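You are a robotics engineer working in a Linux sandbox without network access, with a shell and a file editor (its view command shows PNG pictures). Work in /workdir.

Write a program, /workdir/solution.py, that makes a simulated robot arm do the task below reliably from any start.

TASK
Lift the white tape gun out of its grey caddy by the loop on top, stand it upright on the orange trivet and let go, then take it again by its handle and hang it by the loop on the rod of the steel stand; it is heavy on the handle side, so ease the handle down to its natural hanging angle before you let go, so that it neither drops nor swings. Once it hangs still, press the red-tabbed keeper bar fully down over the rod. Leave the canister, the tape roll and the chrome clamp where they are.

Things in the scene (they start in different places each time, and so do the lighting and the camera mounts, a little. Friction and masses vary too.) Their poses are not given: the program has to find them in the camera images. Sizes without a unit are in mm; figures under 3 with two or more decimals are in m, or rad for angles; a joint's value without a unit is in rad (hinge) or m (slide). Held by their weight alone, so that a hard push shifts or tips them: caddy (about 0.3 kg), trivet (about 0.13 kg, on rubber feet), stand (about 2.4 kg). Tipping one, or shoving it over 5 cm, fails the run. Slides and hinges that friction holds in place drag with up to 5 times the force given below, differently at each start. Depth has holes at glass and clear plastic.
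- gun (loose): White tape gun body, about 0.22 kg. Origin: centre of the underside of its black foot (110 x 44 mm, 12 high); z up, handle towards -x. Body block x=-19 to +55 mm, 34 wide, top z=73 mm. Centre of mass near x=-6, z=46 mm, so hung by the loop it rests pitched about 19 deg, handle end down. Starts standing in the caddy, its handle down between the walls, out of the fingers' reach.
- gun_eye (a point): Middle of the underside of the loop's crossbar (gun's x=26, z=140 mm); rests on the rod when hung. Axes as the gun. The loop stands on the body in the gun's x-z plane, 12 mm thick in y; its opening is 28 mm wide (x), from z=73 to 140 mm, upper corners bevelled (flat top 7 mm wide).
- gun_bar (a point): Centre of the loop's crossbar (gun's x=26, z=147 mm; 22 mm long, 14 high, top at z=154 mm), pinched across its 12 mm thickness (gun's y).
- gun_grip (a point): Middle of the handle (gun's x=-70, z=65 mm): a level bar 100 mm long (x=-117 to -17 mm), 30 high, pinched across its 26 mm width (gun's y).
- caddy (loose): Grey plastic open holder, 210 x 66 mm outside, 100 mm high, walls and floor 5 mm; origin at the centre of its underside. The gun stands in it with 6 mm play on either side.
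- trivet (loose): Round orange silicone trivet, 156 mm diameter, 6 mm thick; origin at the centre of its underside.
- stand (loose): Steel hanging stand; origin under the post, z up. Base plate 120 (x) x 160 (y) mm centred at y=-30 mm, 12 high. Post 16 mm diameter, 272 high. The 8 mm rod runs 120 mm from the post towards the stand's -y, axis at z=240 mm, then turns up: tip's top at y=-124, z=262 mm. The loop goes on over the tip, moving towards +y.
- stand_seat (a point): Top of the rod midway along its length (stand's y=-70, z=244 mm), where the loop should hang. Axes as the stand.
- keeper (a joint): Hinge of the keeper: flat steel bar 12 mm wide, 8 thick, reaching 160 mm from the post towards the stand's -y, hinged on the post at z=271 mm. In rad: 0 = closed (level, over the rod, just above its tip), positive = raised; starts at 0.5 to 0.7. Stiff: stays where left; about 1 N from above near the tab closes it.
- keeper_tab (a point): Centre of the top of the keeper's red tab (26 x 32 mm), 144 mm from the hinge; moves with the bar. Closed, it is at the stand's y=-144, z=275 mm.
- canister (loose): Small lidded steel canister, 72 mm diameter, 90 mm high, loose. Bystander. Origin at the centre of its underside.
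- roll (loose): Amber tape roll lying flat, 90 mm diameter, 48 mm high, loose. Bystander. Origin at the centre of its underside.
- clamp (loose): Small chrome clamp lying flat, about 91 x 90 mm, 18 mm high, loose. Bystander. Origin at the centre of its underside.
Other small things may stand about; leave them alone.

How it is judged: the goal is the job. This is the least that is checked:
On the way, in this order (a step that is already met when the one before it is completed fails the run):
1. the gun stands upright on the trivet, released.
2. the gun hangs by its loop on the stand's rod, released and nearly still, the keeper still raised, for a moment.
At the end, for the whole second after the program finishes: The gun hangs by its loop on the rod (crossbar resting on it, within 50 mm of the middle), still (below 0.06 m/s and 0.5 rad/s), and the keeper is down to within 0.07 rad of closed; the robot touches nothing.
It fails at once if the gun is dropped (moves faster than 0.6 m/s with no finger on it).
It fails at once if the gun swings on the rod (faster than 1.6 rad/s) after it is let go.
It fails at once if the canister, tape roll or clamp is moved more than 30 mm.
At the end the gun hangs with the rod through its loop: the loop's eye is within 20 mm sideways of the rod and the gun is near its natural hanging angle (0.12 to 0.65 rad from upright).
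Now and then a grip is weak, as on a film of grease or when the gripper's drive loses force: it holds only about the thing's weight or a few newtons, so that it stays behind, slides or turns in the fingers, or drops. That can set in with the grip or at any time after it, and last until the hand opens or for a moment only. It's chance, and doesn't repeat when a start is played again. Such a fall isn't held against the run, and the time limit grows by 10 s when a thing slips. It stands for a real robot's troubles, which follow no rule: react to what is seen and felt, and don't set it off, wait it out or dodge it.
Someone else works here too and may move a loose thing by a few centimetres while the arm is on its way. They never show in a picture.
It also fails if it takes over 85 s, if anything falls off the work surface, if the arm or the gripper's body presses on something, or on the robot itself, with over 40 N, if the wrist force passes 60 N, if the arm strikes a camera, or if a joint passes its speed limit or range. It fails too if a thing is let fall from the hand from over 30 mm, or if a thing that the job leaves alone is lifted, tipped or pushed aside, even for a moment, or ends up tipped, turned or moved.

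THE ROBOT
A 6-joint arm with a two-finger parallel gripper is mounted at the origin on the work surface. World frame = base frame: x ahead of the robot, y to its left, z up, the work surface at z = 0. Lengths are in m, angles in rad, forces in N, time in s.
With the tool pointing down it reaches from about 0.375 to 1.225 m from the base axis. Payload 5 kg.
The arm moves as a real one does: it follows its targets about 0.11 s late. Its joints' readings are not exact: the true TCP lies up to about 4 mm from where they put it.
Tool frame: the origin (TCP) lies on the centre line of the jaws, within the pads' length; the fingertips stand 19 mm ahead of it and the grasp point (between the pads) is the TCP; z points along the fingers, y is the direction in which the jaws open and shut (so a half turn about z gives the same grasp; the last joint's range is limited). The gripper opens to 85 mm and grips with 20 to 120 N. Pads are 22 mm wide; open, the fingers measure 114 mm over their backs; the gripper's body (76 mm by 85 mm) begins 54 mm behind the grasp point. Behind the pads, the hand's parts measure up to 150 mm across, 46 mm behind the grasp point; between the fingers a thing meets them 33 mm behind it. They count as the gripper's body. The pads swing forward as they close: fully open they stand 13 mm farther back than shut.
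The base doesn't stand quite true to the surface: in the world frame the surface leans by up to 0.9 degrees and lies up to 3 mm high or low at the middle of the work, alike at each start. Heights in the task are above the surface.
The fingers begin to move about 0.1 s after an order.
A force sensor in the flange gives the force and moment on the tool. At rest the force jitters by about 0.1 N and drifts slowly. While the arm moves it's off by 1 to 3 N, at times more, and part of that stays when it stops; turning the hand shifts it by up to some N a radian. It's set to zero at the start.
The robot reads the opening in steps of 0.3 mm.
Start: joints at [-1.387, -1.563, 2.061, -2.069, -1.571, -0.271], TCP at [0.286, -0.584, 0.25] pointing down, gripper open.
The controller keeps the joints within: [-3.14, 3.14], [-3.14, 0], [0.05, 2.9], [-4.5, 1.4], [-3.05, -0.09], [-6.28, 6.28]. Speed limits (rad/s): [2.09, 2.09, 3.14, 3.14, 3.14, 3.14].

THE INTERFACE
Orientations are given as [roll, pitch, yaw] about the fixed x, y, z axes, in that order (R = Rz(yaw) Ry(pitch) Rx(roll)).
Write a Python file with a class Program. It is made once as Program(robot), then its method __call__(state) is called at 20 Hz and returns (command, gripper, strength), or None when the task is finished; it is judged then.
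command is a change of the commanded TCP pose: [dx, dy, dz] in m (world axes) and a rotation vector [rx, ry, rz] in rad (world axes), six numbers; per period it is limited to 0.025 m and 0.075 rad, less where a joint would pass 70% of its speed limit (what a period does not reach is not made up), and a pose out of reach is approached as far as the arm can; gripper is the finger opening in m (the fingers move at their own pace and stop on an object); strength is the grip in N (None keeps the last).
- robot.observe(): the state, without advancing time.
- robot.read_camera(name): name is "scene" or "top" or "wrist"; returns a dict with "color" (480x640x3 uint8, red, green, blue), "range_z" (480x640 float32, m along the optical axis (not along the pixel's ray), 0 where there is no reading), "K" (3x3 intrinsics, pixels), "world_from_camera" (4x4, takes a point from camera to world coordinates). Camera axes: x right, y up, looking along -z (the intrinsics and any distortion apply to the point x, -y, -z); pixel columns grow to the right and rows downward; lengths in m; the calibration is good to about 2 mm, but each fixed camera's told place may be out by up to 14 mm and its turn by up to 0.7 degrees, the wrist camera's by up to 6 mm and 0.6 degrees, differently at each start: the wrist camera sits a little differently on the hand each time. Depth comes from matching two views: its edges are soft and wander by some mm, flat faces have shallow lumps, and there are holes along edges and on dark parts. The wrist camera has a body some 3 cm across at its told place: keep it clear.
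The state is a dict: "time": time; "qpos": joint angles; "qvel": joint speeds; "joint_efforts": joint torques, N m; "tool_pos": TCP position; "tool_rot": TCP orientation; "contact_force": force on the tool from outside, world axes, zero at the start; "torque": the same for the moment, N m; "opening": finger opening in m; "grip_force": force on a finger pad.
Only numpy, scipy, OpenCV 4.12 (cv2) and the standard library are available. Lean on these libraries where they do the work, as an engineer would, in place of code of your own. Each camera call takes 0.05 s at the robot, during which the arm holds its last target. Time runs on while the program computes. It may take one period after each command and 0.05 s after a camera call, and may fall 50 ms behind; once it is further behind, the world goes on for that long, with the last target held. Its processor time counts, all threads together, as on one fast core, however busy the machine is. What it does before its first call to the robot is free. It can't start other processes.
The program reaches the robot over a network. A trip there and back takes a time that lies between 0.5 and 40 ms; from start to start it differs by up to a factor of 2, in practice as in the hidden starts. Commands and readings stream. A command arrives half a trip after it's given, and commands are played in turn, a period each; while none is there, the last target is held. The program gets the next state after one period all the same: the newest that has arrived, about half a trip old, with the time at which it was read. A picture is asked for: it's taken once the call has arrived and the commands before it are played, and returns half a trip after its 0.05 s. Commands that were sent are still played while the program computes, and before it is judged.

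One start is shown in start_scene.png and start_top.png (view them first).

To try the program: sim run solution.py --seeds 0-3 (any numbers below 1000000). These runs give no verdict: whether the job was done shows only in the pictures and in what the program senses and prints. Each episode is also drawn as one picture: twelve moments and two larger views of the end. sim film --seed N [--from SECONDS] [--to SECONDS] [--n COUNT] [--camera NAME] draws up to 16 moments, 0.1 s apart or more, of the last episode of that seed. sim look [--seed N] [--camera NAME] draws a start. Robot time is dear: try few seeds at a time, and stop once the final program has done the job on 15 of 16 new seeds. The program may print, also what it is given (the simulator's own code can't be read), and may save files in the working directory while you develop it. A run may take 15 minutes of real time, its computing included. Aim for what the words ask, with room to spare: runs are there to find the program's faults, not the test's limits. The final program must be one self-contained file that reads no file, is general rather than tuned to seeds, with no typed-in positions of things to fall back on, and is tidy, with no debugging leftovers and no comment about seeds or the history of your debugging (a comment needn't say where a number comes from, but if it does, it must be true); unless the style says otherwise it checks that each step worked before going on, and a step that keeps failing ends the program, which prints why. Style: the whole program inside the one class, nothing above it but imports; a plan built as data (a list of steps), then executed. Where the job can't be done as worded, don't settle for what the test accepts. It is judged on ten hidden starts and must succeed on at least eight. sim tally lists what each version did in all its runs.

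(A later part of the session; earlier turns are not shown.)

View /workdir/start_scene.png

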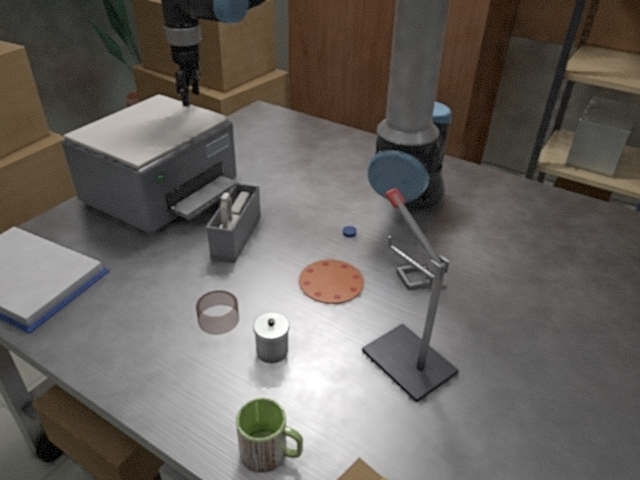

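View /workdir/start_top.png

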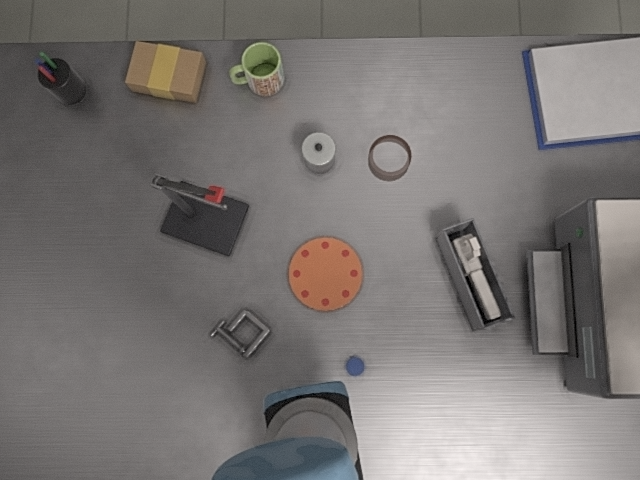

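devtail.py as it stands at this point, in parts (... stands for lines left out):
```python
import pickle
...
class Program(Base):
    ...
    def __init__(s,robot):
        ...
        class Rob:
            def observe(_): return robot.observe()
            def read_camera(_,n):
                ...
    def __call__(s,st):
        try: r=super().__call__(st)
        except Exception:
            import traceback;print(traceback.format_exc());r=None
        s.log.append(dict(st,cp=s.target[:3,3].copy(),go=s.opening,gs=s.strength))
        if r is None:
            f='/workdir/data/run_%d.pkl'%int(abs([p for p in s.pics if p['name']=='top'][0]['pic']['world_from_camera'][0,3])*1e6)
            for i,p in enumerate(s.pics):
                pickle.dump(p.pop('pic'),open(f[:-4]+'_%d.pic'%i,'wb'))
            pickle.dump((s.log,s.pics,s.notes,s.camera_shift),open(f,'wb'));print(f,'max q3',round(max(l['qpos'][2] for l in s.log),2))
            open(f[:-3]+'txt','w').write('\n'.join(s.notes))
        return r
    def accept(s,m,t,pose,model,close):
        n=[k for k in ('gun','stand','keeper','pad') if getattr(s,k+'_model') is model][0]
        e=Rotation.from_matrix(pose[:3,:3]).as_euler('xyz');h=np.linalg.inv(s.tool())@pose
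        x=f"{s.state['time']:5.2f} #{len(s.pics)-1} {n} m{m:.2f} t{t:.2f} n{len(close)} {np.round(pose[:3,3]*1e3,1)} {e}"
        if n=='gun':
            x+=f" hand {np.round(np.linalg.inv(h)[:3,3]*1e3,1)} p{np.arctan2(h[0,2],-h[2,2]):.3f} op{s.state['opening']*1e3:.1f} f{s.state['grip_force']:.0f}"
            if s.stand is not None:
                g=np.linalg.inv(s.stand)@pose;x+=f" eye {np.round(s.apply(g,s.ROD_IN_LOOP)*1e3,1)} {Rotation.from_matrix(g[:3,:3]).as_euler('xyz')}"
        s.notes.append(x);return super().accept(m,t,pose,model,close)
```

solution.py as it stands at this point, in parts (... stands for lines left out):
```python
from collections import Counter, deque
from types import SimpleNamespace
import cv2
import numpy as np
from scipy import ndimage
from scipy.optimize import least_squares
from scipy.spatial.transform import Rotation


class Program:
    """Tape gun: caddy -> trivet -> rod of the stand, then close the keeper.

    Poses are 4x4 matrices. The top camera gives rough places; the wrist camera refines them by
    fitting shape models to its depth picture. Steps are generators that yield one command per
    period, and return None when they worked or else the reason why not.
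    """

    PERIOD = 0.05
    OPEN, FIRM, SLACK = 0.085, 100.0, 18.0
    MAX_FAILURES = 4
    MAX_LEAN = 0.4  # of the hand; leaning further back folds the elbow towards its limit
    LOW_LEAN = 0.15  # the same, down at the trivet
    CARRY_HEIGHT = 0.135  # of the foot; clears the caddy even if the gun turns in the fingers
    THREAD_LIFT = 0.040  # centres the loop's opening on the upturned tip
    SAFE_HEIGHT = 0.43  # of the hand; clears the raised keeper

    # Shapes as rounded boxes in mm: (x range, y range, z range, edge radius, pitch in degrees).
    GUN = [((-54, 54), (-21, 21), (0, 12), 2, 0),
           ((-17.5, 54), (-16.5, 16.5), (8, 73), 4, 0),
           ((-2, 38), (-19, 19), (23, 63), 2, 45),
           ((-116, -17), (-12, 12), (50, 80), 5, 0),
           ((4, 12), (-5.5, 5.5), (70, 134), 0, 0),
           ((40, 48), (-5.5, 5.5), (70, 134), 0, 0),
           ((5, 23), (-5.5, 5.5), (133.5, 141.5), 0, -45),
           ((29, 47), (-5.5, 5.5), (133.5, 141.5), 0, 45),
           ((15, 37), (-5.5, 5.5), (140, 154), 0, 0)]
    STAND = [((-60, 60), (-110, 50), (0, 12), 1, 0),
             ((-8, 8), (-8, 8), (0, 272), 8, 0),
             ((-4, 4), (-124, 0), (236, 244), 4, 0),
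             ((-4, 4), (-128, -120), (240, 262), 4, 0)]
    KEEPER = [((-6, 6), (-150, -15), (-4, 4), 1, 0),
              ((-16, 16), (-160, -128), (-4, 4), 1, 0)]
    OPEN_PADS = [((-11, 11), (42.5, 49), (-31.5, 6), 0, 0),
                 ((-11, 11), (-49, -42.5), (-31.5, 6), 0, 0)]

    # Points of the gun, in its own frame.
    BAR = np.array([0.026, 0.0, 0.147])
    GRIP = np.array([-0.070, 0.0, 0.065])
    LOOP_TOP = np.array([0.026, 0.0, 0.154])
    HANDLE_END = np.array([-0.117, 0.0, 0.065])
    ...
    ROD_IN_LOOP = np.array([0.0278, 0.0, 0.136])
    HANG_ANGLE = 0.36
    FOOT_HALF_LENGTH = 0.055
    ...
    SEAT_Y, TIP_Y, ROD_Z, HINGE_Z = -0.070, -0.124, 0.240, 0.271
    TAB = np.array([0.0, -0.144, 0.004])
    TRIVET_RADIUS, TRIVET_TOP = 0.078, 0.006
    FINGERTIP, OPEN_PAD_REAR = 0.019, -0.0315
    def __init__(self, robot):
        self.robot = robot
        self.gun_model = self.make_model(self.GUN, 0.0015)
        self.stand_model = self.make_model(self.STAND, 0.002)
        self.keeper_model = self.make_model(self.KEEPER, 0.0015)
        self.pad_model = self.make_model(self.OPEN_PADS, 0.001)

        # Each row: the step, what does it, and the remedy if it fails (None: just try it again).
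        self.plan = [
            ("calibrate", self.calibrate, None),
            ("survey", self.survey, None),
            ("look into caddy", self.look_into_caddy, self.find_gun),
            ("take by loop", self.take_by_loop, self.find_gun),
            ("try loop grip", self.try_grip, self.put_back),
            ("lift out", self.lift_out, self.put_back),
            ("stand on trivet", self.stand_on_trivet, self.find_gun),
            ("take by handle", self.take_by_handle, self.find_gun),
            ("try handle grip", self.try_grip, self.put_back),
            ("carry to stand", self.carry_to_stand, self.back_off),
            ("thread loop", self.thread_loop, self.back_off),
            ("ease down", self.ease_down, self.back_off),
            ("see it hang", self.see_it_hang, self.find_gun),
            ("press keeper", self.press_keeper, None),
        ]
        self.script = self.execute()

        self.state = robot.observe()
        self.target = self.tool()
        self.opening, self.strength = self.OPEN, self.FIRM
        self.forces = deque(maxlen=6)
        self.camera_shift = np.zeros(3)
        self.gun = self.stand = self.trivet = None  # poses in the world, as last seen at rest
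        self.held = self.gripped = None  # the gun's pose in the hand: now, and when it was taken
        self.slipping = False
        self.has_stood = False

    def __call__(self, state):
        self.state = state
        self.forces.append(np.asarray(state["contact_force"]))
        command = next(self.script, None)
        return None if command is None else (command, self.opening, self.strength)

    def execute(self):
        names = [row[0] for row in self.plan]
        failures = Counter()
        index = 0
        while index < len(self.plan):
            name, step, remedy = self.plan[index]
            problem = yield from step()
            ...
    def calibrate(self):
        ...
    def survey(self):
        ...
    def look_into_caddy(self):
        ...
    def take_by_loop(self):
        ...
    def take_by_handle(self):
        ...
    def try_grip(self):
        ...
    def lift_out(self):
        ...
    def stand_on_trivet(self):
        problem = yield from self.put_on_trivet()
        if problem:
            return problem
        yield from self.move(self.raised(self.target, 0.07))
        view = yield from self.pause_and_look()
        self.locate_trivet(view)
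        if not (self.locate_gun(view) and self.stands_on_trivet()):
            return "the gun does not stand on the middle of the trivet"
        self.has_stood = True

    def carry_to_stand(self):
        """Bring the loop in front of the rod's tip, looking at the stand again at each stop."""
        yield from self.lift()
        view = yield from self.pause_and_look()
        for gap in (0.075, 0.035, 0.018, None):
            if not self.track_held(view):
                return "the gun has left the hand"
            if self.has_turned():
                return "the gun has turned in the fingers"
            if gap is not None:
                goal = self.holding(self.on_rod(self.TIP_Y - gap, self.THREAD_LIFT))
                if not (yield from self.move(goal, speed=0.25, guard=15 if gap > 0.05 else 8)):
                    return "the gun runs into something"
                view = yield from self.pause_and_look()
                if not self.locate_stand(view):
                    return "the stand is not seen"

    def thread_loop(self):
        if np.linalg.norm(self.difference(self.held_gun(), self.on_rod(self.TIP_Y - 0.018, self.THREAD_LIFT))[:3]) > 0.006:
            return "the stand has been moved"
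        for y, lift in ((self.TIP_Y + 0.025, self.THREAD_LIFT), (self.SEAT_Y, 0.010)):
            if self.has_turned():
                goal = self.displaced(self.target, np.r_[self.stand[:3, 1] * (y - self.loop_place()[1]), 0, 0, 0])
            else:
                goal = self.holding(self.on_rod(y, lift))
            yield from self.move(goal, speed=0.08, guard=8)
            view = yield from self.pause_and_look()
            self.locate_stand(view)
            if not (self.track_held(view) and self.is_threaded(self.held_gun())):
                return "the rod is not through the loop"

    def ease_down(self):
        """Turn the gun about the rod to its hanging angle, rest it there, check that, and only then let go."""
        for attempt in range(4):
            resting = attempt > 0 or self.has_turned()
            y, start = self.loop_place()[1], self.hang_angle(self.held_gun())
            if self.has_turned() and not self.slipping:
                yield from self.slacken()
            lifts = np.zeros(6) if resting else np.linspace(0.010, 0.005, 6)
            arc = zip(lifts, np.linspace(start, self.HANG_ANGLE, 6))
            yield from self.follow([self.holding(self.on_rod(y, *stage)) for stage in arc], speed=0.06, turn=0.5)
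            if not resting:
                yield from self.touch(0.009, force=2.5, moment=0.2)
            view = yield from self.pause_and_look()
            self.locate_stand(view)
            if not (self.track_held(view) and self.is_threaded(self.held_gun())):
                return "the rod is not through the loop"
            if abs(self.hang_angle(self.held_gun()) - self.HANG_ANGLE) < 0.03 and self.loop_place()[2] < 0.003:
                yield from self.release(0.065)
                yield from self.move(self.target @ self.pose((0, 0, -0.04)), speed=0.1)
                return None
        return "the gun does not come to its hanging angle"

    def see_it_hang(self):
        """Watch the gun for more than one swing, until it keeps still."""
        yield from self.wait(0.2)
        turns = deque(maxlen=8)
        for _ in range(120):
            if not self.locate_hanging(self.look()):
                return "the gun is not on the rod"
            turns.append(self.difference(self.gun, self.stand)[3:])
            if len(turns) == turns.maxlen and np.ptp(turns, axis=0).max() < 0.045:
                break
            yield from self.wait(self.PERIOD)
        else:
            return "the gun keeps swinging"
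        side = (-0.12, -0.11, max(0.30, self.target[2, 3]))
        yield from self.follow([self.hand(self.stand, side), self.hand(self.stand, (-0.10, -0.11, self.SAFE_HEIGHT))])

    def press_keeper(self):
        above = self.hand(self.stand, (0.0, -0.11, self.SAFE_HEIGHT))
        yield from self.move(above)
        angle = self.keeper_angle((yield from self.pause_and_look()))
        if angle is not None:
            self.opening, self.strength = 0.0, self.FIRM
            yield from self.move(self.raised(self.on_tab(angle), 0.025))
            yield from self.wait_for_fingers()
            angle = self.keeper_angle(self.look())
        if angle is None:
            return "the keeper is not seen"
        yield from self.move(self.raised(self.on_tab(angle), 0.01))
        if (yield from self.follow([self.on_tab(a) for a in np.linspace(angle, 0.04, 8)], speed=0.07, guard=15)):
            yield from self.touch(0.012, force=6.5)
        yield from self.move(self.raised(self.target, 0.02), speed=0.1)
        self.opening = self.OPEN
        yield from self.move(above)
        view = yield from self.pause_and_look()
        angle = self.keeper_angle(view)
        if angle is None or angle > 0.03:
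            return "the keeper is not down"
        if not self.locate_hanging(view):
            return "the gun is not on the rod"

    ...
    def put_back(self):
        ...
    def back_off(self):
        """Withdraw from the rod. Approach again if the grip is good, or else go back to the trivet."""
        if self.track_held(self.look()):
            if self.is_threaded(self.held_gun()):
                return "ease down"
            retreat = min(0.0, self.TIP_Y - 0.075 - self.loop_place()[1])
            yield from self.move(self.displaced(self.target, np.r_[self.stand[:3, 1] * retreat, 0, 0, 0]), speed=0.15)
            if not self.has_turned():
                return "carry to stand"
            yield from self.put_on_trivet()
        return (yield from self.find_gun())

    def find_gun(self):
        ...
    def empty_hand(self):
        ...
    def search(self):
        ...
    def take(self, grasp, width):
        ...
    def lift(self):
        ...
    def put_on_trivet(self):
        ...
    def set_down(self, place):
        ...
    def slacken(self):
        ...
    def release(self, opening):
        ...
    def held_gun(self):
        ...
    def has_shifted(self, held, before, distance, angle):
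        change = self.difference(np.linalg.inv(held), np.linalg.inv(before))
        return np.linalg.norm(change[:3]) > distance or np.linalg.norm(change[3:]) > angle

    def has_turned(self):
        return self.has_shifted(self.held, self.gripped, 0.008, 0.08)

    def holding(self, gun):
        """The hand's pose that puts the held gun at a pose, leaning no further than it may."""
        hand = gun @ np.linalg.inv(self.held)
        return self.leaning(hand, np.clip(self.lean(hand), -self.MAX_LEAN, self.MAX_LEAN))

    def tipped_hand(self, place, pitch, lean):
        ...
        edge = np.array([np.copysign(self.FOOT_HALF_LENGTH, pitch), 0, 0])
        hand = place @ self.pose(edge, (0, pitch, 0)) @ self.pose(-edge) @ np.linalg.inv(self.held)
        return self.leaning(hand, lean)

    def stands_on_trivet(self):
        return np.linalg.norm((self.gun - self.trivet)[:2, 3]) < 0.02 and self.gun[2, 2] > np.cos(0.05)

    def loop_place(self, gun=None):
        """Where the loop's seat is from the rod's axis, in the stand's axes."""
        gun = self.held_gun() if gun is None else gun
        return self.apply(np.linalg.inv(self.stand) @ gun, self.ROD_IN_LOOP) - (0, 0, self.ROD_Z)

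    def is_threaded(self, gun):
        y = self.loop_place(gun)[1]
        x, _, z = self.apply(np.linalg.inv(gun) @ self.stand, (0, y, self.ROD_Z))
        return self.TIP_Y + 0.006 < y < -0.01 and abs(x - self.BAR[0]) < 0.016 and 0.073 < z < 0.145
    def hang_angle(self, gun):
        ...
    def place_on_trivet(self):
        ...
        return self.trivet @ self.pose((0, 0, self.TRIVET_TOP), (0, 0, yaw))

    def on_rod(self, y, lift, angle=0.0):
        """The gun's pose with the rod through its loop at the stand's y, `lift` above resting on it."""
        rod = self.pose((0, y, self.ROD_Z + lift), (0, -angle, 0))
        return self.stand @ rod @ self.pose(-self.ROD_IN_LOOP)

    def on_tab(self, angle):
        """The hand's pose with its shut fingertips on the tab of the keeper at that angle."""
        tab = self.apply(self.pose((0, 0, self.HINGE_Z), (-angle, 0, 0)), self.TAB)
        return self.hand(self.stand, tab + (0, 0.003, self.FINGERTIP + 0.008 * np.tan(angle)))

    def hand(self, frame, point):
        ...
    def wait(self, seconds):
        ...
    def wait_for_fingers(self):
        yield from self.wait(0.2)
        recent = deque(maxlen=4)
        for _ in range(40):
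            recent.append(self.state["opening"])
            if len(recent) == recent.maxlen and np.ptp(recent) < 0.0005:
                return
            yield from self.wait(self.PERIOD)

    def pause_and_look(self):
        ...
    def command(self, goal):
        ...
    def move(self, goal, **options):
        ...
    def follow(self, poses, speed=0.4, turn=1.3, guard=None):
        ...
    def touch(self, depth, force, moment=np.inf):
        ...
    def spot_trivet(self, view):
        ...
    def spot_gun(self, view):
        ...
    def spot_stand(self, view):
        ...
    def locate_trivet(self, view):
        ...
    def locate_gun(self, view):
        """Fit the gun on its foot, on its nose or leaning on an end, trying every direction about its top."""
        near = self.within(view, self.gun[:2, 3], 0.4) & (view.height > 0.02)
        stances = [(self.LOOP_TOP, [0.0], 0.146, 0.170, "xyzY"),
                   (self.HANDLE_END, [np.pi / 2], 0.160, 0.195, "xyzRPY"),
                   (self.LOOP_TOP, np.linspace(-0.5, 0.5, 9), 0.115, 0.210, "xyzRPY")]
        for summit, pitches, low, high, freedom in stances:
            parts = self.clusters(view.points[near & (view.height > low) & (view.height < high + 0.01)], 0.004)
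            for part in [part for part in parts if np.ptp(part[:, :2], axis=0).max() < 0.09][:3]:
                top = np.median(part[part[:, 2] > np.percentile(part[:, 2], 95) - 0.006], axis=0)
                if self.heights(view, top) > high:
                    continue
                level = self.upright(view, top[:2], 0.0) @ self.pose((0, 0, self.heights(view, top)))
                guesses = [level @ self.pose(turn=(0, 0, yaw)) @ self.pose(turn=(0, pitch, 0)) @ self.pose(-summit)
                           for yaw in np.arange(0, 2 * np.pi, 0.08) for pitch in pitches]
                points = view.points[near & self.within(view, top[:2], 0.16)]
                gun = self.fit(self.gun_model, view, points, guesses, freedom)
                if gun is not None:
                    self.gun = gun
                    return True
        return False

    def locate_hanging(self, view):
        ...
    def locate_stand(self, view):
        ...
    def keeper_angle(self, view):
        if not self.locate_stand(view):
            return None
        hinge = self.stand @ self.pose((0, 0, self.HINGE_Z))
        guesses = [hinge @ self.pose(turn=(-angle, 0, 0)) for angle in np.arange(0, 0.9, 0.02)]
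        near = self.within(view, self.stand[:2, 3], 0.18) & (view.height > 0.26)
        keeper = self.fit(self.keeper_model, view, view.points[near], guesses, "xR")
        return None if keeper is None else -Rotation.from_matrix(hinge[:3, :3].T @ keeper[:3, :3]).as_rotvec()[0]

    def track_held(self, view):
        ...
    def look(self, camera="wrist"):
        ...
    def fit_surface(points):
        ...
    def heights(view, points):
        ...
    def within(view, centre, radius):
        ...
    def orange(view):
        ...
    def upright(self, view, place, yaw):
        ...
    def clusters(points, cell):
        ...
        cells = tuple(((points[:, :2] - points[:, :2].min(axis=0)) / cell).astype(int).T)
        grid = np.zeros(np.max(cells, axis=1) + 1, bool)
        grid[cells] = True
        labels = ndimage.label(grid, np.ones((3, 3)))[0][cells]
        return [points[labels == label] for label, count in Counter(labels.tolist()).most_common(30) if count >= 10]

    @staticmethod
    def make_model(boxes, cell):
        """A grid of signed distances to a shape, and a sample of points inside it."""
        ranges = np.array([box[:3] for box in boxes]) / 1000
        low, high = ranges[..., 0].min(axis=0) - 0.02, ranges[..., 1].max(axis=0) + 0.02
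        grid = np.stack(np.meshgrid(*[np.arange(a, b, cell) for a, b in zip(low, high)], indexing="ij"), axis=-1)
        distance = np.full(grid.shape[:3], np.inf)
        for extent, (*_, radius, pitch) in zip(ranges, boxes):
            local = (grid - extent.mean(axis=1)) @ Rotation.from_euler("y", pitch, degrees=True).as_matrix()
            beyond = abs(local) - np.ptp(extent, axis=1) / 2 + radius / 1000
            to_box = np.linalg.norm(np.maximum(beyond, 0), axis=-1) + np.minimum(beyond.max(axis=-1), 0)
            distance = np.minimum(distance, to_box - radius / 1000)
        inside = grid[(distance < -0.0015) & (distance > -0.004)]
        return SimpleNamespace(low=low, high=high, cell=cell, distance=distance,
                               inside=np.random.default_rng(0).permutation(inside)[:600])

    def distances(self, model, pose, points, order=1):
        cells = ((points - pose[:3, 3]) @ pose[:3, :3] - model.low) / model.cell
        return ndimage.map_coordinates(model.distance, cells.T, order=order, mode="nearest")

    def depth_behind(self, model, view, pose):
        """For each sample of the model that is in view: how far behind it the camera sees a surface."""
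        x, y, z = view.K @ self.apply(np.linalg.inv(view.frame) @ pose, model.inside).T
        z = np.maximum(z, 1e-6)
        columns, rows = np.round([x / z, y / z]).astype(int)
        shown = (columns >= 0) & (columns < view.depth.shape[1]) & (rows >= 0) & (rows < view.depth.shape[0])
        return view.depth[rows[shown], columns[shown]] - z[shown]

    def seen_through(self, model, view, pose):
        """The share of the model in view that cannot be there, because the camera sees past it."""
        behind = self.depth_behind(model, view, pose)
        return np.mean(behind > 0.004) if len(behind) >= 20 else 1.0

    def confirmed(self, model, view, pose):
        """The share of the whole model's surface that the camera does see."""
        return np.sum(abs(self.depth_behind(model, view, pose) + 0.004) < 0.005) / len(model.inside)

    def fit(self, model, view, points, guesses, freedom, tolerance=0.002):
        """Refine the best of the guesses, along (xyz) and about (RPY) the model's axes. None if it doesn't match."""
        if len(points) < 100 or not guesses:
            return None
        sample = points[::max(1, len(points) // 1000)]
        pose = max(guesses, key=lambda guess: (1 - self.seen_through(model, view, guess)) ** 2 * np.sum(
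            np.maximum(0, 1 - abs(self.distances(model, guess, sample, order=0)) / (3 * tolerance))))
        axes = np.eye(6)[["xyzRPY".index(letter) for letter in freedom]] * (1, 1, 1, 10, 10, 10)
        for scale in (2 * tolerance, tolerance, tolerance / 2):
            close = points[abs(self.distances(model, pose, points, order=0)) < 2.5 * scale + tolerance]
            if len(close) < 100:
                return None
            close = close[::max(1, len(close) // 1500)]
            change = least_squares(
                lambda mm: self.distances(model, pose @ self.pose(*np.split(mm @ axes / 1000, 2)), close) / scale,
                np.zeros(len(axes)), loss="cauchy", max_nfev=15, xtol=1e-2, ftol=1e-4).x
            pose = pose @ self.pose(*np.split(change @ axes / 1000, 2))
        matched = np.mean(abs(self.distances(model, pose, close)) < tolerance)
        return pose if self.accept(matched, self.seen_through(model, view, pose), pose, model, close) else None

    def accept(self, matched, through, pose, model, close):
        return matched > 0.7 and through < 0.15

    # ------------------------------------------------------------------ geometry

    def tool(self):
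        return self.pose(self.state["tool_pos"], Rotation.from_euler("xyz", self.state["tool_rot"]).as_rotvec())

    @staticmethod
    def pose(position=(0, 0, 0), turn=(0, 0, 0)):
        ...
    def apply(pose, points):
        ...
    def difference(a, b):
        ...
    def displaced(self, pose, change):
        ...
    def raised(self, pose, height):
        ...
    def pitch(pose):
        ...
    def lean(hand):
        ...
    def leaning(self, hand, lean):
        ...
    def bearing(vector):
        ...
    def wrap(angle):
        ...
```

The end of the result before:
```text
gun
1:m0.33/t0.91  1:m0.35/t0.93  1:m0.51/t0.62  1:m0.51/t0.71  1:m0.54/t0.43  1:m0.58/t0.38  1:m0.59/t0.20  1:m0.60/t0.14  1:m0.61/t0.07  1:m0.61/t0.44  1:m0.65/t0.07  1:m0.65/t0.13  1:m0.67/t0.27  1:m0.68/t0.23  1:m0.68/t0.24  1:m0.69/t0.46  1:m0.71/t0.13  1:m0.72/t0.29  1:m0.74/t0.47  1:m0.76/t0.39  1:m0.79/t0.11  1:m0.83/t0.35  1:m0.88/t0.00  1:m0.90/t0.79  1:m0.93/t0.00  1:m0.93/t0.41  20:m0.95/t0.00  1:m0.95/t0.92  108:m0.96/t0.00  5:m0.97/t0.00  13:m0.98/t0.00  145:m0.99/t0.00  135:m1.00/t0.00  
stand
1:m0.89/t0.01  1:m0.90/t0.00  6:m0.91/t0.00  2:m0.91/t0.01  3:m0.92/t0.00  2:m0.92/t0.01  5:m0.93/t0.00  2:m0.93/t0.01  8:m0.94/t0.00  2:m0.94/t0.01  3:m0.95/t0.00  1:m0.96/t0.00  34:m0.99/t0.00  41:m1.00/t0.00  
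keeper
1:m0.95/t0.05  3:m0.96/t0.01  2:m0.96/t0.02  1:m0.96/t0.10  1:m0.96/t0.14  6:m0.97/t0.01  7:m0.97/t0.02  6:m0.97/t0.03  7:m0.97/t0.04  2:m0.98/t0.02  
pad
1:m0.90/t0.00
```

```bash
cd /workdir; python3 - <<'E'
s=open('solution.py').read()
def cut(a,b,new):
    global s
    i=s.index(a);j=s.index(b,i);s=s[:i]+new+s[j:]
def rep(a,b):
    global s
    assert a in s,a; s=s.replace(a,b)
cut("    def depth_behind","    def fit(",'''    def seen_through(self, model, view, pose):
        """The share of the model in view that cannot be there, because the camera sees past it."""
        x, y, z = view.K @ self.apply(np.linalg.inv(view.frame) @ pose, model.inside).T
        z = np.maximum(z, 1e-6)
        columns, rows = np.round([x / z, y / z]).astype(int)
        shown = (columns >= 0) & (columns < view.depth.shape[1]) & (rows >= 0) & (rows < view.depth.shape[0])
        if shown.sum() < 20:
            return 1.0
        return np.mean(view.depth[rows[shown], columns[shown]] > z[shown] + 0.004)

''')
cut("        return pose if self.accept","    # ------------------------------------------------------------------ geometry",'''        good = matched > 1 - 3 * model.doubt and self.seen_through(model, view, pose) < model.doubt
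        return pose if good else None

''')
rep("def make_model(boxes, cell):","def make_model(boxes, cell, doubt):")
rep('"""A grid of signed distances to a shape, and a sample of points inside it."""','"""A grid of signed distances to a shape, points just inside it, and how much mismatch a fit may show."""')
rep("SimpleNamespace(low=low, high=high, cell=cell, distance=distance,","SimpleNamespace(low=low, cell=cell, distance=distance, doubt=doubt,")
rep("(self.GUN, 0.0015)","(self.GUN, cell=0.0015, doubt=0.05)");rep("(self.STAND, 0.002)","(self.STAND, cell=0.002, doubt=0.1)")
rep("(self.KEEPER, 0.0015)","(self.KEEPER, cell=0.0015, doubt=0.15)");rep("(self.OPEN_PADS, 0.001)","(self.OPEN_PADS, cell=0.001, doubt=0.15)")
rep("((-16, 16), (-160, -128)","((-13, 13), (-160, -128)")
rep('guesses, "xR")','guesses, "xRY")')
rep("# Shapes as rounded boxes in mm:","# Shapes as the depth camera sees them, in mm, as rounded boxes:\n    #")
rep("""        near = self.within(view, self.gun[:2, 3], 0.4) & (view.height > 0.02)
""","""        post = self.within(view, self.stand[:2, 3], 0.04)
        near = self.within(view, self.gun[:2, 3], 0.4) & (view.height > 0.02) & ~post
""")
cut("    def carry_to_stand","        for y, lift in ((self.TIP_Y",'''    def carry_to_stand(self):
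        """Bring the loop in front of the rod's tip, looking at the grip and the stand again at each stop."""
        yield from self.lift()
        problem = self.grip_problem((yield from self.pause_and_look()))
        if problem:
            return problem
        for gap, guard in ((0.075, 20), (0.035, 8), (0.018, 8)):
            goal = self.holding(self.on_rod(self.TIP_Y - gap, self.THREAD_LIFT))
            arrived = yield from self.move(goal, speed=0.25, guard=guard)
            view = yield from self.pause_and_look()
            problem = self.grip_problem(view)
            if problem:
                return problem
            if not self.locate_stand(view):
                return "the stand is not seen"
            if not arrived:
                return "the gun runs into something"
        x, _, z = self.loop_place(self.held_gun())
        if abs(x) > 0.005 or abs(z - self.THREAD_LIFT) > 0.008:
            return "the loop is not in line with the rod"

    def thread_loop(self):
        """Pass the loop over the tip, then along and down to just above the seat."""
''')
rep("""                goal = self.displaced(self.target, np.r_[self.stand[:3, 1] * (y - self.loop_place()[1]), 0, 0, 0])
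""","""                goal = self.along_rod(y)
""")
rep("""            retreat = min(0.0, self.TIP_Y - 0.075 - self.loop_place()[1])
            yield from self.move(self.displaced(self.target, np.r_[self.stand[:3, 1] * retreat, 0, 0, 0]), speed=0.15)
""","""            y = min(self.TIP_Y - 0.075, self.loop_place(self.held_gun())[1])
            yield from self.move(self.along_rod(y), speed=0.15, guard=15)
""")
rep("self.loop_place()","self.loop_place(self.held_gun())")
rep('''gun=None):
        """Where the loop's seat is from the rod's axis, in the stand's axes."""
        gun = self.held_gun() if gun is None else gun
''','''gun):
        """Where the loop's seat is from the rod's axis, in the stand's axes."""
''')
rep('''    def on_tab(''','''    def along_rod(self, y):
        """The hand's pose after a level move, along the rod, that brings the loop to the stand's y."""
        return self.pose(self.stand[:3, 1] * (y - self.loop_place(self.held_gun())[1])) @ self.target

    def on_tab(''')
rep('''    def holding(''','''    def grip_problem(self, view):
        if not self.track_held(view):
            return "the gun has left the hand"
        if self.has_turned():
            return "the gun has turned in the fingers"

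    def holding(''')
cut("                break\n            yield from self.wait(self.PERIOD)","        yield from self.move(above)\n        angle",'''                return None
            yield from self.wait(self.PERIOD)
        return "the gun keeps swinging"

    def press_keeper(self):
        """Rise beside the stand, then push the tab down along its arc with the shut fingertips."""
        above = self.hand(self.stand, (0.0, -0.11, self.SAFE_HEIGHT))
        if self.target[2, 3] < 0.28:
            yield from self.follow([self.hand(self.stand, (-0.12, -0.11, z)) for z in (0.30, self.SAFE_HEIGHT)])
''')
rep('''        view = yield from self.pause_and_look()
        angle = self.keeper_angle(view)
        if angle is None or angle > 0.03:
            return "the keeper is not down"
        if not self.locate_hanging(view):
            return "the gun is not on the rod"
''','''        angle = self.keeper_angle((yield from self.pause_and_look()))
        if angle is None or angle > 0.03:
            return "the keeper is not down"
''')
rep('''            ("press keeper", self.press_keeper, None),
''','''            ("press keeper", self.press_keeper, None),
            ("see it still hang", self.see_it_hang, None),
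''')
open('solution.py','w').write(s)
d=open('devtail.py').read()
d=d.replace("    def accept(s,m,t,pose,model,close):\n","""    def locate_trivet(s,v):
        ok=super().locate_trivet(v);s.notes.append(f"{s.state['time']:5.2f} #{len(s.pics)-1} trivet {ok} {np.round(s.trivet[:3,3]*1e3,1)}");return ok
    def fit(s,model,view,points,guesses,*a,**k):
        pose=super().fit(model,view,points,guesses,*a,**k)
        if pose is None: s.notes.append(f"{s.state['time']:5.2f} #{len(s.pics)-1} NOFIT {a}");return None
        d=abs(s.distances(model,pose,points));close=d[d<.0045];m=np.mean(close<.002);t=s.seen_through(model,view,pose)
""").replace("return super().accept(m,t,pose,model,close)","return pose")
open('devtail.py','w').write(d)
E
awk 'length>120{print FILENAME": "FNR}' solution.py; cat solution.py
```

```text
solution.py: 243
from collections import Counter, deque
from types import SimpleNamespace

import cv2
import numpy as np
from scipy import ndimage
from scipy.optimize import least_squares
from scipy.spatial.transform import Rotation


class Program:
    """Tape gun: caddy -> trivet -> rod of the stand, then close the keeper.

    Poses are 4x4 matrices. The top camera gives rough places; the wrist camera refines them by
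    fitting shape models to its depth picture. Steps are generators that yield one command per
    period, and return None when they worked or else the reason why not.
    """

    PERIOD = 0.05
    OPEN, FIRM, SLACK = 0.085, 100.0, 18.0
    MAX_FAILURES = 4
    MAX_LEAN = 0.4  # of the hand; leaning further back folds the elbow towards its limit
    LOW_LEAN = 0.15  # the same, down at the trivet
    CARRY_HEIGHT = 0.135  # of the foot; clears the caddy even if the gun turns in the fingers
    THREAD_LIFT = 0.040  # centres the loop's opening on the upturned tip
    SAFE_HEIGHT = 0.43  # of the hand; clears the raised keeper

    # Shapes as the depth camera sees them, in mm, as rounded boxes:
    # (x range, y range, z range, edge radius, pitch in degrees).
    GUN = [((-54, 54), (-21, 21), (0, 12), 2, 0),
           ((-17.5, 54), (-16.5, 16.5), (8, 73), 4, 0),
           ((-2, 38), (-19, 19), (23, 63), 2, 45),
           ((-116, -17), (-12, 12), (50, 80), 5, 0),
           ((4, 12), (-5.5, 5.5), (70, 134), 0, 0),
           ((40, 48), (-5.5, 5.5), (70, 134), 0, 0),
           ((5, 23), (-5.5, 5.5), (133.5, 141.5), 0, -45),
           ((29, 47), (-5.5, 5.5), (133.5, 141.5), 0, 45),
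           ((15, 37), (-5.5, 5.5), (140, 154), 0, 0)]
    STAND = [((-60, 60), (-110, 50), (0, 12), 1, 0),
             ((-8, 8), (-8, 8), (0, 272), 8, 0),
             ((-4, 4), (-124, 0), (236, 244), 4, 0),
             ((-4, 4), (-128, -120), (240, 262), 4, 0)]
    KEEPER = [((-6, 6), (-150, -15), (-4, 4), 1, 0),
              ((-13, 13), (-160, -128), (-4, 4), 1, 0)]
    OPEN_PADS = [((-11, 11), (42.5, 49), (-31.5, 6), 0, 0),
                 ((-11, 11), (-49, -42.5), (-31.5, 6), 0, 0)]

    # Points of the gun, in its own frame.
    BAR = np.array([0.026, 0.0, 0.147])
    GRIP = np.array([-0.070, 0.0, 0.065])
    LOOP_TOP = np.array([0.026, 0.0, 0.154])
    HANDLE_END = np.array([-0.117, 0.0, 0.065])
    # At rest the rod settles in the front corner of the loop's flat top, which adds a little to the 19 degrees.
    ROD_IN_LOOP = np.array([0.0278, 0.0, 0.136])
    HANG_ANGLE = 0.36
    FOOT_HALF_LENGTH = 0.055
    # The stand, in its own frame.
    SEAT_Y, TIP_Y, ROD_Z, HINGE_Z = -0.070, -0.124, 0.240, 0.271
    TAB = np.array([0.0, -0.144, 0.004])
    TRIVET_RADIUS, TRIVET_TOP = 0.078, 0.006
    FINGERTIP, OPEN_PAD_REAR = 0.019, -0.0315

    def __init__(self, robot):
        self.robot = robot
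        self.gun_model = self.make_model(self.GUN, cell=0.0015, doubt=0.05)
        self.stand_model = self.make_model(self.STAND, cell=0.002, doubt=0.1)
        self.keeper_model = self.make_model(self.KEEPER, cell=0.0015, doubt=0.15)
        self.pad_model = self.make_model(self.OPEN_PADS, cell=0.001, doubt=0.15)

        # Each row: the step, what does it, and the remedy if it fails (None: just try it again).
        self.plan = [
            ("calibrate", self.calibrate, None),
            ("survey", self.survey, None),
            ("look into caddy", self.look_into_caddy, self.find_gun),
            ("take by loop", self.take_by_loop, self.find_gun),
            ("try loop grip", self.try_grip, self.put_back),
            ("lift out", self.lift_out, self.put_back),
            ("stand on trivet", self.stand_on_trivet, self.find_gun),
            ("take by handle", self.take_by_handle, self.find_gun),
            ("try handle grip", self.try_grip, self.put_back),
            ("carry to stand", self.carry_to_stand, self.back_off),
            ("thread loop", self.thread_loop, self.back_off),
            ("ease down", self.ease_down, self.back_off),
            ("see it hang", self.see_it_hang, self.find_gun),
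            ("press keeper", self.press_keeper, None),
            ("see it still hang", self.see_it_hang, None),
        ]
        self.script = self.execute()

        self.state = robot.observe()
        self.target = self.tool()
        self.opening, self.strength = self.OPEN, self.FIRM
        self.forces = deque(maxlen=6)
        self.camera_shift = np.zeros(3)
        self.gun = self.stand = self.trivet = None  # poses in the world, as last seen at rest
        self.held = self.gripped = None  # the gun's pose in the hand: now, and when it was taken
        self.slipping = False
        self.has_stood = False

    def __call__(self, state):
        self.state = state
        self.forces.append(np.asarray(state["contact_force"]))
        command = next(self.script, None)
        return None if command is None else (command, self.opening, self.strength)

    def execute(self):
        names = [row[0] for row in self.plan]
        failures = Counter()
        index = 0
        while index < len(self.plan):
            name, step, remedy = self.plan[index]
            problem = yield from step()
            print(f"{self.state['time']:5.1f} s  {name}: {problem or 'done'}")
            if problem is None:
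                index += 1
                continue
            failures[name] += 1
            if failures[name] >= self.MAX_FAILURES:
                print(f"Giving up: '{name}' keeps failing ({problem}).")
                return
            resume = name if remedy is None else (yield from remedy())
            if resume is None:
                print("Giving up: the gun is not found anywhere the hand can take it.")
                return
            index = names.index(resume)

    # ------------------------------------------------------------------ steps

    def calibrate(self):
        """The open pads are in the wrist camera's view: take up its mounting error on them."""
        yield from self.wait(0.05)
        view = self.look()
        tool = self.tool()
        guesses = [tool @ self.pose((x, y, 0)) for x in (-0.004, 0, 0.004) for y in (-0.004, 0, 0.004)]
        pads = self.fit(self.pad_model, view, view.points, guesses, "xy", tolerance=0.001)
        if pads is None:
            return "the finger pads are not seen"
        x, y, z = self.apply(np.linalg.inv(pads), view.points).T
        rear = z[(x < 0.0095) & (abs(abs(y) - 0.0462) < 0.0022) & (abs(z - self.OPEN_PAD_REAR) < 0.007)]
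        shift = -(np.linalg.inv(tool) @ pads)[:3, 3]
        if len(rear) >= 10:
            shift[2] = self.OPEN_PAD_REAR - np.median(rear)
        self.camera_shift += shift

    def survey(self):
        """Find the rough places of the trivet, the gun and the stand from above."""
        yield from self.wait(0.05)
        view = self.look("top")
        self.trivet = self.spot_trivet(view)
        self.gun = self.spot_gun(view)
        self.stand = self.spot_stand(view)
        missing = [name for name in ("trivet", "gun", "stand") if getattr(self, name) is None]
        return f"not seen: {', '.join(missing)}" if missing else None

    def look_into_caddy(self):
        over = self.hand(self.gun, (0.0, 0.0, 0.225))
        yield from self.follow([self.raised(self.target, 0.05), self.raised(over, 0.05), over])
        if not self.locate_gun((yield from self.pause_and_look())):
            return "the gun is not seen"

    def take_by_loop(self):
        return (yield from self.take(self.hand(np.eye(4), self.BAR - (0, 0, 0.004)), 0.012))

    def take_by_handle(self):
        return (yield from self.take(self.hand(np.eye(4), self.GRIP), 0.026))

    def try_grip(self):
        """Lift a little, and see that the gun has come along."""
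        if not (yield from self.move(self.raised(self.target, 0.02), speed=0.2, guard=15)):
            return "the gun catches on something"
        if not self.track_held((yield from self.pause_and_look())):
            return "the gun stayed behind"
        if self.slipping:
            return "the gun slips"

    def lift_out(self):
        if not (yield from self.lift()):
            return "the gun catches on something"
        if not self.track_held((yield from self.pause_and_look())):
            return "the gun has left the hand"

    def stand_on_trivet(self):
        problem = yield from self.put_on_trivet()
        if problem:
            return problem
        yield from self.move(self.raised(self.target, 0.07))
        view = yield from self.pause_and_look()
        self.locate_trivet(view)
        if not (self.locate_gun(view) and self.stands_on_trivet()):
            return "the gun does not stand on the middle of the trivet"
        self.has_stood = True

    def carry_to_stand(self):
        """Bring the loop in front of the rod's tip, looking at the grip and the stand again at each stop."""
        yield from self.lift()
        problem = self.grip_problem((yield from self.pause_and_look()))
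        if problem:
            return problem
        for gap, guard in ((0.075, 20), (0.035, 8), (0.018, 8)):
            goal = self.holding(self.on_rod(self.TIP_Y - gap, self.THREAD_LIFT))
            arrived = yield from self.move(goal, speed=0.25, guard=guard)
            view = yield from self.pause_and_look()
            problem = self.grip_problem(view)
            if problem:
                return problem
            if not self.locate_stand(view):
                return "the stand is not seen"
            if not arrived:
                return "the gun runs into something"
        x, _, z = self.loop_place(self.held_gun())
        if abs(x) > 0.005 or abs(z - self.THREAD_LIFT) > 0.008:
            return "the loop is not in line with the rod"

    def thread_loop(self):
        """Pass the loop over the tip, then along and down to just above the seat."""
        for y, lift in ((self.TIP_Y + 0.025, self.THREAD_LIFT), (self.SEAT_Y, 0.010)):
            if self.has_turned():
                goal = self.along_rod(y)
            else:
                goal = self.holding(self.on_rod(y, lift))
            yield from self.move(goal, speed=0.08, guard=8)
            view = yield from self.pause_and_look()
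            self.locate_stand(view)
            if not (self.track_held(view) and self.is_threaded(self.held_gun())):
                return "the rod is not through the loop"

    def ease_down(self):
        """Turn the gun about the rod to its hanging angle, rest it there, check that, and only then let go."""
        for attempt in range(4):
            resting = attempt > 0 or self.has_turned()
            y, start = self.loop_place(self.held_gun())[1], self.hang_angle(self.held_gun())
            if self.has_turned() and not self.slipping:
                yield from self.slacken()
            lifts = np.zeros(6) if resting else np.linspace(0.010, 0.005, 6)
            arc = zip(lifts, np.linspace(start, self.HANG_ANGLE, 6))
            yield from self.follow([self.holding(self.on_rod(y, *stage)) for stage in arc], speed=0.06, turn=0.5)
            if not resting:
                yield from self.touch(0.009, force=2.5, moment=0.2)
            view = yield from self.pause_and_look()
            self.locate_stand(view)
            if not (self.track_held(view) and self.is_threaded(self.held_gun())):
                return "the rod is not through the loop"
            if abs(self.hang_angle(self.held_gun()) - self.HANG_ANGLE) < 0.03 and self.loop_place(self.held_gun())[2] < 0.003:
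                yield from self.release(0.065)
                yield from self.move(self.target @ self.pose((0, 0, -0.04)), speed=0.1)
                return None
        return "the gun does not come to its hanging angle"

    def see_it_hang(self):
        """Watch the gun for more than one swing, until it keeps still."""
        yield from self.wait(0.2)
        turns = deque(maxlen=8)
        for _ in range(120):
            if not self.locate_hanging(self.look()):
                return "the gun is not on the rod"
            turns.append(self.difference(self.gun, self.stand)[3:])
            if len(turns) == turns.maxlen and np.ptp(turns, axis=0).max() < 0.045:
                return None
            yield from self.wait(self.PERIOD)
        return "the gun keeps swinging"

    def press_keeper(self):
        """Rise beside the stand, then push the tab down along its arc with the shut fingertips."""
        above = self.hand(self.stand, (0.0, -0.11, self.SAFE_HEIGHT))
        if self.target[2, 3] < 0.28:
            yield from self.follow([self.hand(self.stand, (-0.12, -0.11, z)) for z in (0.30, self.SAFE_HEIGHT)])
        yield from self.move(above)
        angle = self.keeper_angle((yield from self.pause_and_look()))
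        if angle is not None:
            self.opening, self.strength = 0.0, self.FIRM
            yield from self.move(self.raised(self.on_tab(angle), 0.025))
            yield from self.wait_for_fingers()
            angle = self.keeper_angle(self.look())
        if angle is None:
            return "the keeper is not seen"
        yield from self.move(self.raised(self.on_tab(angle), 0.01))
        if (yield from self.follow([self.on_tab(a) for a in np.linspace(angle, 0.04, 8)], speed=0.07, guard=15)):
            yield from self.touch(0.012, force=6.5)
        yield from self.move(self.raised(self.target, 0.02), speed=0.1)
        self.opening = self.OPEN
        yield from self.move(above)
        angle = self.keeper_angle((yield from self.pause_and_look()))
        if angle is None or angle > 0.03:
            return "the keeper is not down"

    # ------------------------------------------------------------------ remedies: each returns the step to go on with

    def put_back(self):
        """The grip is bad: set the gun down where it was taken, to take it afresh."""
        if self.track_held(self.look()):
            yield from self.set_down(self.gun)
        return (yield from self.find_gun())

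    def back_off(self):
        """Withdraw from the rod. Approach again if the grip is good, or else go back to the trivet."""
        if self.track_held(self.look()):
            if self.is_threaded(self.held_gun()):
                return "ease down"
            y = min(self.TIP_Y - 0.075, self.loop_place(self.held_gun())[1])
            yield from self.move(self.along_rod(y), speed=0.15, guard=15)
            if not self.has_turned():
                return "carry to stand"
            yield from self.put_on_trivet()
        return (yield from self.find_gun())

    def find_gun(self):
        """Look for the gun with an empty hand, and stand it up again if it has fallen on its nose."""
        for _ in range(self.MAX_FAILURES):
            yield from self.empty_hand()
            if not (yield from self.search()):
                return None
            if self.is_threaded(self.gun):
                return "see it hang"
            if self.pitch(self.gun) < 1.0:
                self.has_stood |= self.stands_on_trivet()
< truncated lines 317-547 >
...self.heights(view, points)
            centre, size, angle = cv2.minAreaRect(points[:, :2].astype(np.float32))
            if np.allclose(sorted(size), (0.066, 0.210), atol=0.025) and 0.125 < height.max() < 0.185:
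                loop = np.median(points[height > height.max() - 0.025, :2], axis=0)
                yaw = np.radians(angle if size[0] > size[1] else angle + 90)
                if np.cos(yaw - self.bearing(loop - centre)) < 0:
                    yaw += np.pi
                return self.upright(view, loop, yaw) @ self.pose((-self.BAR[0], 0, 0))

    def spot_stand(self, view):
        """The red tab is one end of the keeper, and the post is under the other."""
        hue, saturation = view.hsv[:, 0], view.hsv[:, 1]
        high = (view.height > 0.255) & (view.height < 0.40)
        tabs = self.clusters(view.points[high & ((hue < 8) | (hue > 170)) & (saturation > 70)], 0.01)
        if not tabs:
            return None
        tab = np.median(tabs[0], axis=0)
        bar = view.points[high & (np.linalg.norm(view.points - tab, axis=1) < 0.17)]
        along = cv2.fitLine(bar[:, :2].astype(np.float32), cv2.DIST_HUBER, 0, 1e-4, 1e-4).ravel()[:2]
        along *= np.sign(np.mean((bar - tab)[:, :2] @ along))
        reach = np.sqrt(self.TAB[1] ** 2 - min(self.heights(view, tab) - self.HINGE_Z, 0.1) ** 2)
        return self.upright(view, tab[:2] + reach * along, self.bearing(along) - np.pi / 2)

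    def locate_trivet(self, view):
        points = view.points[self.orange(view) & self.within(view, self.trivet[:2, 3], 0.14)]
        points = [part for part in self.clusters(points, 0.004) if len(part) > 200]
        if not points:
            return False
        rim = cv2.convexHull(np.vstack(points)[:, :2].astype(np.float32))[:, 0].astype(float)
        circle = least_squares(lambda c: np.linalg.norm(rim - c, axis=1) - self.TRIVET_RADIUS,
                               rim.mean(axis=0), loss="cauchy", f_scale=0.002)
        if np.median(np.abs(circle.fun)) > 0.004:
            return False
        self.trivet = self.upright(view, circle.x, 0.0)
        return True

    def locate_gun(self, view):
        """Fit the gun on its foot, on its nose or leaning on an end, trying every direction about its top."""
        post = self.within(view, self.stand[:2, 3], 0.04)
        near = self.within(view, self.gun[:2, 3], 0.4) & (view.height > 0.02) & ~post
        stances = [(self.LOOP_TOP, [0.0], 0.146, 0.170, "xyzY"),
                   (self.HANDLE_END, [np.pi / 2], 0.160, 0.195, "xyzRPY"),
                   (self.LOOP_TOP, np.linspace(-0.5, 0.5, 9), 0.115, 0.210, "xyzRPY")]
        for summit, pitches, low, high, freedom in stances:
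            parts = self.clusters(view.points[near & (view.height > low) & (view.height < high + 0.01)], 0.004)
            for part in [part for part in parts if np.ptp(part[:, :2], axis=0).max() < 0.09][:3]:
                top = np.median(part[part[:, 2] > np.percentile(part[:, 2], 95) - 0.006], axis=0)
                if self.heights(view, top) > high:
                    continue
                level = self.upright(view, top[:2], 0.0) @ self.pose((0, 0, self.heights(view, top)))
                guesses = [level @ self.pose(turn=(0, 0, yaw)) @ self.pose(turn=(0, pitch, 0)) @ self.pose(-summit)
                           for yaw in np.arange(0, 2 * np.pi, 0.08) for pitch in pitches]
                points = view.points[near & self.within(view, top[:2], 0.16)]
                gun = self.fit(self.gun_model, view, points, guesses, freedom)
                if gun is not None:
                    self.gun = gun
                    return True
        return False

    def locate_hanging(self, view):
        near = self.within(view, self.stand[:2, 3], 0.22) & (view.height > 0.03)
        last = np.clip(self.loop_place(self.gun)[1], self.TIP_Y + 0.01, -0.02)
        guesses = [self.on_rod(last + dy, 0.0, self.HANG_ANGLE + swing)
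                   for dy in np.linspace(-0.03, 0.03, 7) for swing in np.linspace(-0.4, 0.4, 9)]
        gun = self.fit(self.gun_model, view, view.points[near], guesses, "xyzRPY")
        if gun is None or not self.is_threaded(gun):
            return False
        self.gun = gun
        return True

    def locate_stand(self, view):
        """Fit the stand, trying a range of directions about its post."""
        post = self.within(view, self.stand[:2, 3], 0.08) & (view.height > 0.022) & (view.height < 0.22)
        centres = [self.stand[:2, 3]] + [np.median(part[:, :2], axis=0)
                                         for part in self.clusters(view.points[post], 0.004)[:2]]
        yaw = self.bearing(self.stand[:, 0])
        guesses = [self.upright(view, centre + (dx, dy), yaw + turn) for centre in centres
                   for dx in (-0.005, 0.005) for dy in (-0.005, 0.005) for turn in np.linspace(-0.4, 0.4, 17)]
        near = self.within(view, self.stand[:2, 3], 0.2) & (view.height > 0.004)
        stand = self.fit(self.stand_model, view, view.points[near], guesses, "xyzY")
        if stand is not None:
            self.stand = stand
        return stand is not None

    def keeper_angle(self, view):
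        if not self.locate_stand(view):
            return None
        hinge = self.stand @ self.pose((0, 0, self.HINGE_Z))
        guesses = [hinge @ self.pose(turn=(-angle, 0, 0)) for angle in np.arange(0, 0.9, 0.02)]
        near = self.within(view, self.stand[:2, 3], 0.18) & (view.height > 0.26)
        keeper = self.fit(self.keeper_model, view, view.points[near], guesses, "xRY")
        return None if keeper is None else -Rotation.from_matrix(hinge[:3, :3].T @ keeper[:3, :3]).as_rotvec()[0]

    def track_held(self, view):
        """Measure how the gun sits between the pads; it can only slide along them and turn about their axis."""
        if self.state["opening"] < 0.006:
            return False
        tool = self.tool()
        x, y, z = self.apply(np.linalg.inv(tool), view.points).T
        fingers = (abs(y) > self.state["opening"] / 2 - 0.001) & (abs(x) < 0.02) & (z < 0.022)
        points = view.points[(abs(y) < 0.026) & (np.hypot(x, z) < 0.2) & (view.height > 0.012) & ~fingers]
        before = tool @ self.held
        gun = self.fit(self.gun_model, view, points, [before], "xzP")
        if gun is None or self.has_shifted(np.linalg.inv(tool) @ gun, self.held, 0.002, 0.02):
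            guesses = [tool @ self.pose((dx, 0, dz), (0, turn, 0)) @ self.held for turn in np.arange(-1.6, 1.6, 0.05)
                       for dx in (-0.006, 0, 0.006) for dz in np.arange(-0.005, 0.026, 0.005)]
            gun = self.fit(self.gun_model, view, points, guesses + ([] if gun is None else [gun]), "xzP")
        if gun is None:
            return False
        held = np.linalg.inv(tool) @ gun
        self.slipping = self.has_shifted(held, self.held, 0.003, 0.03)
        self.held = held
        return True

    # ------------------------------------------------------------------ pictures and shape fitting

    def look(self, camera="wrist"):
        """Take a picture: its reliable points in the world, their colours and heights over the surface."""
        picture = self.robot.read_camera(camera)
        self.state = self.robot.observe()
        depth, K = picture["range_z"], picture["K"]
        frame = picture["world_from_camera"] @ np.diag([1.0, -1.0, -1.0, 1.0])
        valid = depth > 0
        if camera == "wrist":
            frame[:3, 3] += self.tool()[:3, :3] @ self.camera_shift
            filled = cv2.medianBlur(depth, 3)
            valid &= cv2.morphologyEx(filled, cv2.MORPH_GRADIENT, np.ones((3, 3))) < 0.016 * depth
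            valid[1::2] = valid[:, 1::2] = False
        rows, columns = np.nonzero(valid)
        rays = np.column_stack([columns, rows, np.ones(len(rows))]) @ np.linalg.inv(K).T
        points = self.apply(frame, rays * depth[valid, None])
        hsv = cv2.cvtColor(picture["color"], cv2.COLOR_RGB2HSV)[valid]
        view = SimpleNamespace(depth=depth, K=K, frame=frame, points=points, hsv=hsv,
                               plane=self.fit_surface(points[::11]))
        view.height = self.heights(view, points)
        return view

    @staticmethod
    def fit_surface(points):
        """The work surface as (a, b, c) in z = a x + b y + c."""
        plane = np.zeros(3)
        terms = np.column_stack([points[:, :2], np.ones(len(points))])
        for band in (0.03, 0.012, 0.006, 0.004, 0.003, 0.002, 0.002):
            on = abs(points[:, 2] - terms @ plane) < band
            if on.sum() > 100:
                plane = np.linalg.lstsq(terms[on], points[on, 2], rcond=None)[0]
        return plane

    @staticmethod
    def heights(view, points):
        return points[..., 2] - points[..., :2] @ view.plane[:2] - view.plane[2]

    @staticmethod
    def within(view, centre, radius):
        return np.linalg.norm(view.points[:, :2] - centre, axis=1) < radius

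    @staticmethod
    def orange(view):
        hue, saturation = view.hsv[:, 0], view.hsv[:, 1]
        return ((hue < 20) | (hue > 170)) & (saturation > 70) & (abs(view.height - 0.006) < 0.012)

    def upright(self, view, place, yaw):
        """The pose of something that stands on the surface."""
        a, b, c = view.plane
        return self.pose((*place, a * place[0] + b * place[1] + c), (b, -a, 0)) @ self.pose(turn=(0, 0, yaw))

    @staticmethod
    def clusters(points, cell):
        """Split points into the groups that are connected when seen from above, largest first."""
        if len(points) == 0:
            return []
        cells = tuple(((points[:, :2] - points[:, :2].min(axis=0)) / cell).astype(int).T)
        grid = np.zeros(np.max(cells, axis=1) + 1, bool)
        grid[cells] = True
        labels = ndimage.label(grid, np.ones((3, 3)))[0][cells]
        return [points[labels == label] for label, count in Counter(labels.tolist()).most_common(30) if count >= 10]

    @staticmethod
    def make_model(boxes, cell, doubt):
        """A grid of signed distances to a shape, points just inside it, and how much mismatch a fit may show."""
        ranges = np.array([box[:3] for box in boxes]) / 1000
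        low, high = ranges[..., 0].min(axis=0) - 0.02, ranges[..., 1].max(axis=0) + 0.02
        grid = np.stack(np.meshgrid(*[np.arange(a, b, cell) for a, b in zip(low, high)], indexing="ij"), axis=-1)
        distance = np.full(grid.shape[:3], np.inf)
        for extent, (*_, radius, pitch) in zip(ranges, boxes):
            local = (grid - extent.mean(axis=1)) @ Rotation.from_euler("y", pitch, degrees=True).as_matrix()
            beyond = abs(local) - np.ptp(extent, axis=1) / 2 + radius / 1000
            to_box = np.linalg.norm(np.maximum(beyond, 0), axis=-1) + np.minimum(beyond.max(axis=-1), 0)
            distance = np.minimum(distance, to_box - radius / 1000)
        inside = grid[(distance < -0.0015) & (distance > -0.004)]
        return SimpleNamespace(low=low, cell=cell, distance=distance, doubt=doubt,
                               inside=np.random.default_rng(0).permutation(inside)[:600])

    def distances(self, model, pose, points, order=1):
        cells = ((points - pose[:3, 3]) @ pose[:3, :3] - model.low) / model.cell
        return ndimage.map_coordinates(model.distance, cells.T, order=order, mode="nearest")

    def seen_through(self, model, view, pose):
        """The share of the model in view that cannot be there, because the camera sees past it."""
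        x, y, z = view.K @ self.apply(np.linalg.inv(view.frame) @ pose, model.inside).T
        z = np.maximum(z, 1e-6)
        columns, rows = np.round([x / z, y / z]).astype(int)
        shown = (columns >= 0) & (columns < view.depth.shape[1]) & (rows >= 0) & (rows < view.depth.shape[0])
        if shown.sum() < 20:
            return 1.0
        return np.mean(view.depth[rows[shown], columns[shown]] > z[shown] + 0.004)

    def fit(self, model, view, points, guesses, freedom, tolerance=0.002):
        """Refine the best of the guesses, along (xyz) and about (RPY) the model's axes. None if it doesn't match."""
        if len(points) < 100 or not guesses:
            return None
        sample = points[::max(1, len(points) // 1000)]
        pose = max(guesses, key=lambda guess: (1 - self.seen_through(model, view, guess)) ** 2 * np.sum(
            np.maximum(0, 1 - abs(self.distances(model, guess, sample, order=0)) / (3 * tolerance))))
        axes = np.eye(6)[["xyzRPY".index(letter) for letter in freedom]] * (1, 1, 1, 10, 10, 10)
        for scale in (2 * tolerance, tolerance, tolerance / 2):
            close = points[abs(self.distances(model, pose, points, order=0)) < 2.5 * scale + tolerance]
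            if len(close) < 100:
                return None
            close = close[::max(1, len(close) // 1500)]
            change = least_squares(
                lambda mm: self.distances(model, pose @ self.pose(*np.split(mm @ axes / 1000, 2)), close) / scale,
                np.zeros(len(axes)), loss="cauchy", max_nfev=15, xtol=1e-2, ftol=1e-4).x
            pose = pose @ self.pose(*np.split(change @ axes / 1000, 2))
        matched = np.mean(abs(self.distances(model, pose, close)) < tolerance)
        good = matched > 1 - 3 * model.doubt and self.seen_through(model, view, pose) < model.doubt
        return pose if good else None

    # ------------------------------------------------------------------ geometry

    def tool(self):
        return self.pose(self.state["tool_pos"], Rotation.from_euler("xyz", self.state["tool_rot"]).as_rotvec())

    @staticmethod
    def pose(position=(0, 0, 0), turn=(0, 0, 0)):
        matrix = np.eye(4)
        matrix[:3, :3] = cv2.Rodrigues(np.array(turn, float))[0]
        matrix[:3, 3] = position
        return matrix

    @staticmethod
    def apply(pose, points):
        return np.asarray(points) @ pose[:3, :3].T + pose[:3, 3]

    @staticmethod
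    def difference(a, b):
        """The shift and the rotation vector, in world axes, that take pose b to pose a."""
        return np.r_[(a - b)[:3, 3], Rotation.from_matrix(a[:3, :3] @ b[:3, :3].T).as_rotvec()]

    def displaced(self, pose, change):
        result = self.pose(turn=change[3:]) @ pose
        result[:3, 3] = pose[:3, 3] + change[:3]
        return result

    def raised(self, pose, height):
        return self.pose((0, 0, height)) @ pose

    @staticmethod
    def pitch(pose):
        """How far a pose is turned about its y axis; positive with its x axis down."""
        return np.arctan2(-pose[2, 0], pose[2, 2])

    @staticmethod
    def lean(hand):
        """How far the hand leans from pointing down, about the axis of its jaws."""
        return np.arctan2(hand[2, 0], -hand[2, 2])

    def leaning(self, hand, lean):
        return hand @ self.pose(turn=(0, lean - self.lean(hand), 0))

    @staticmethod
    def bearing(vector):
        return np.arctan2(vector[1], vector[0])

    @staticmethod
    def wrap(angle):
        return (angle + np.pi) % (2 * np.pi) - np.pi
```

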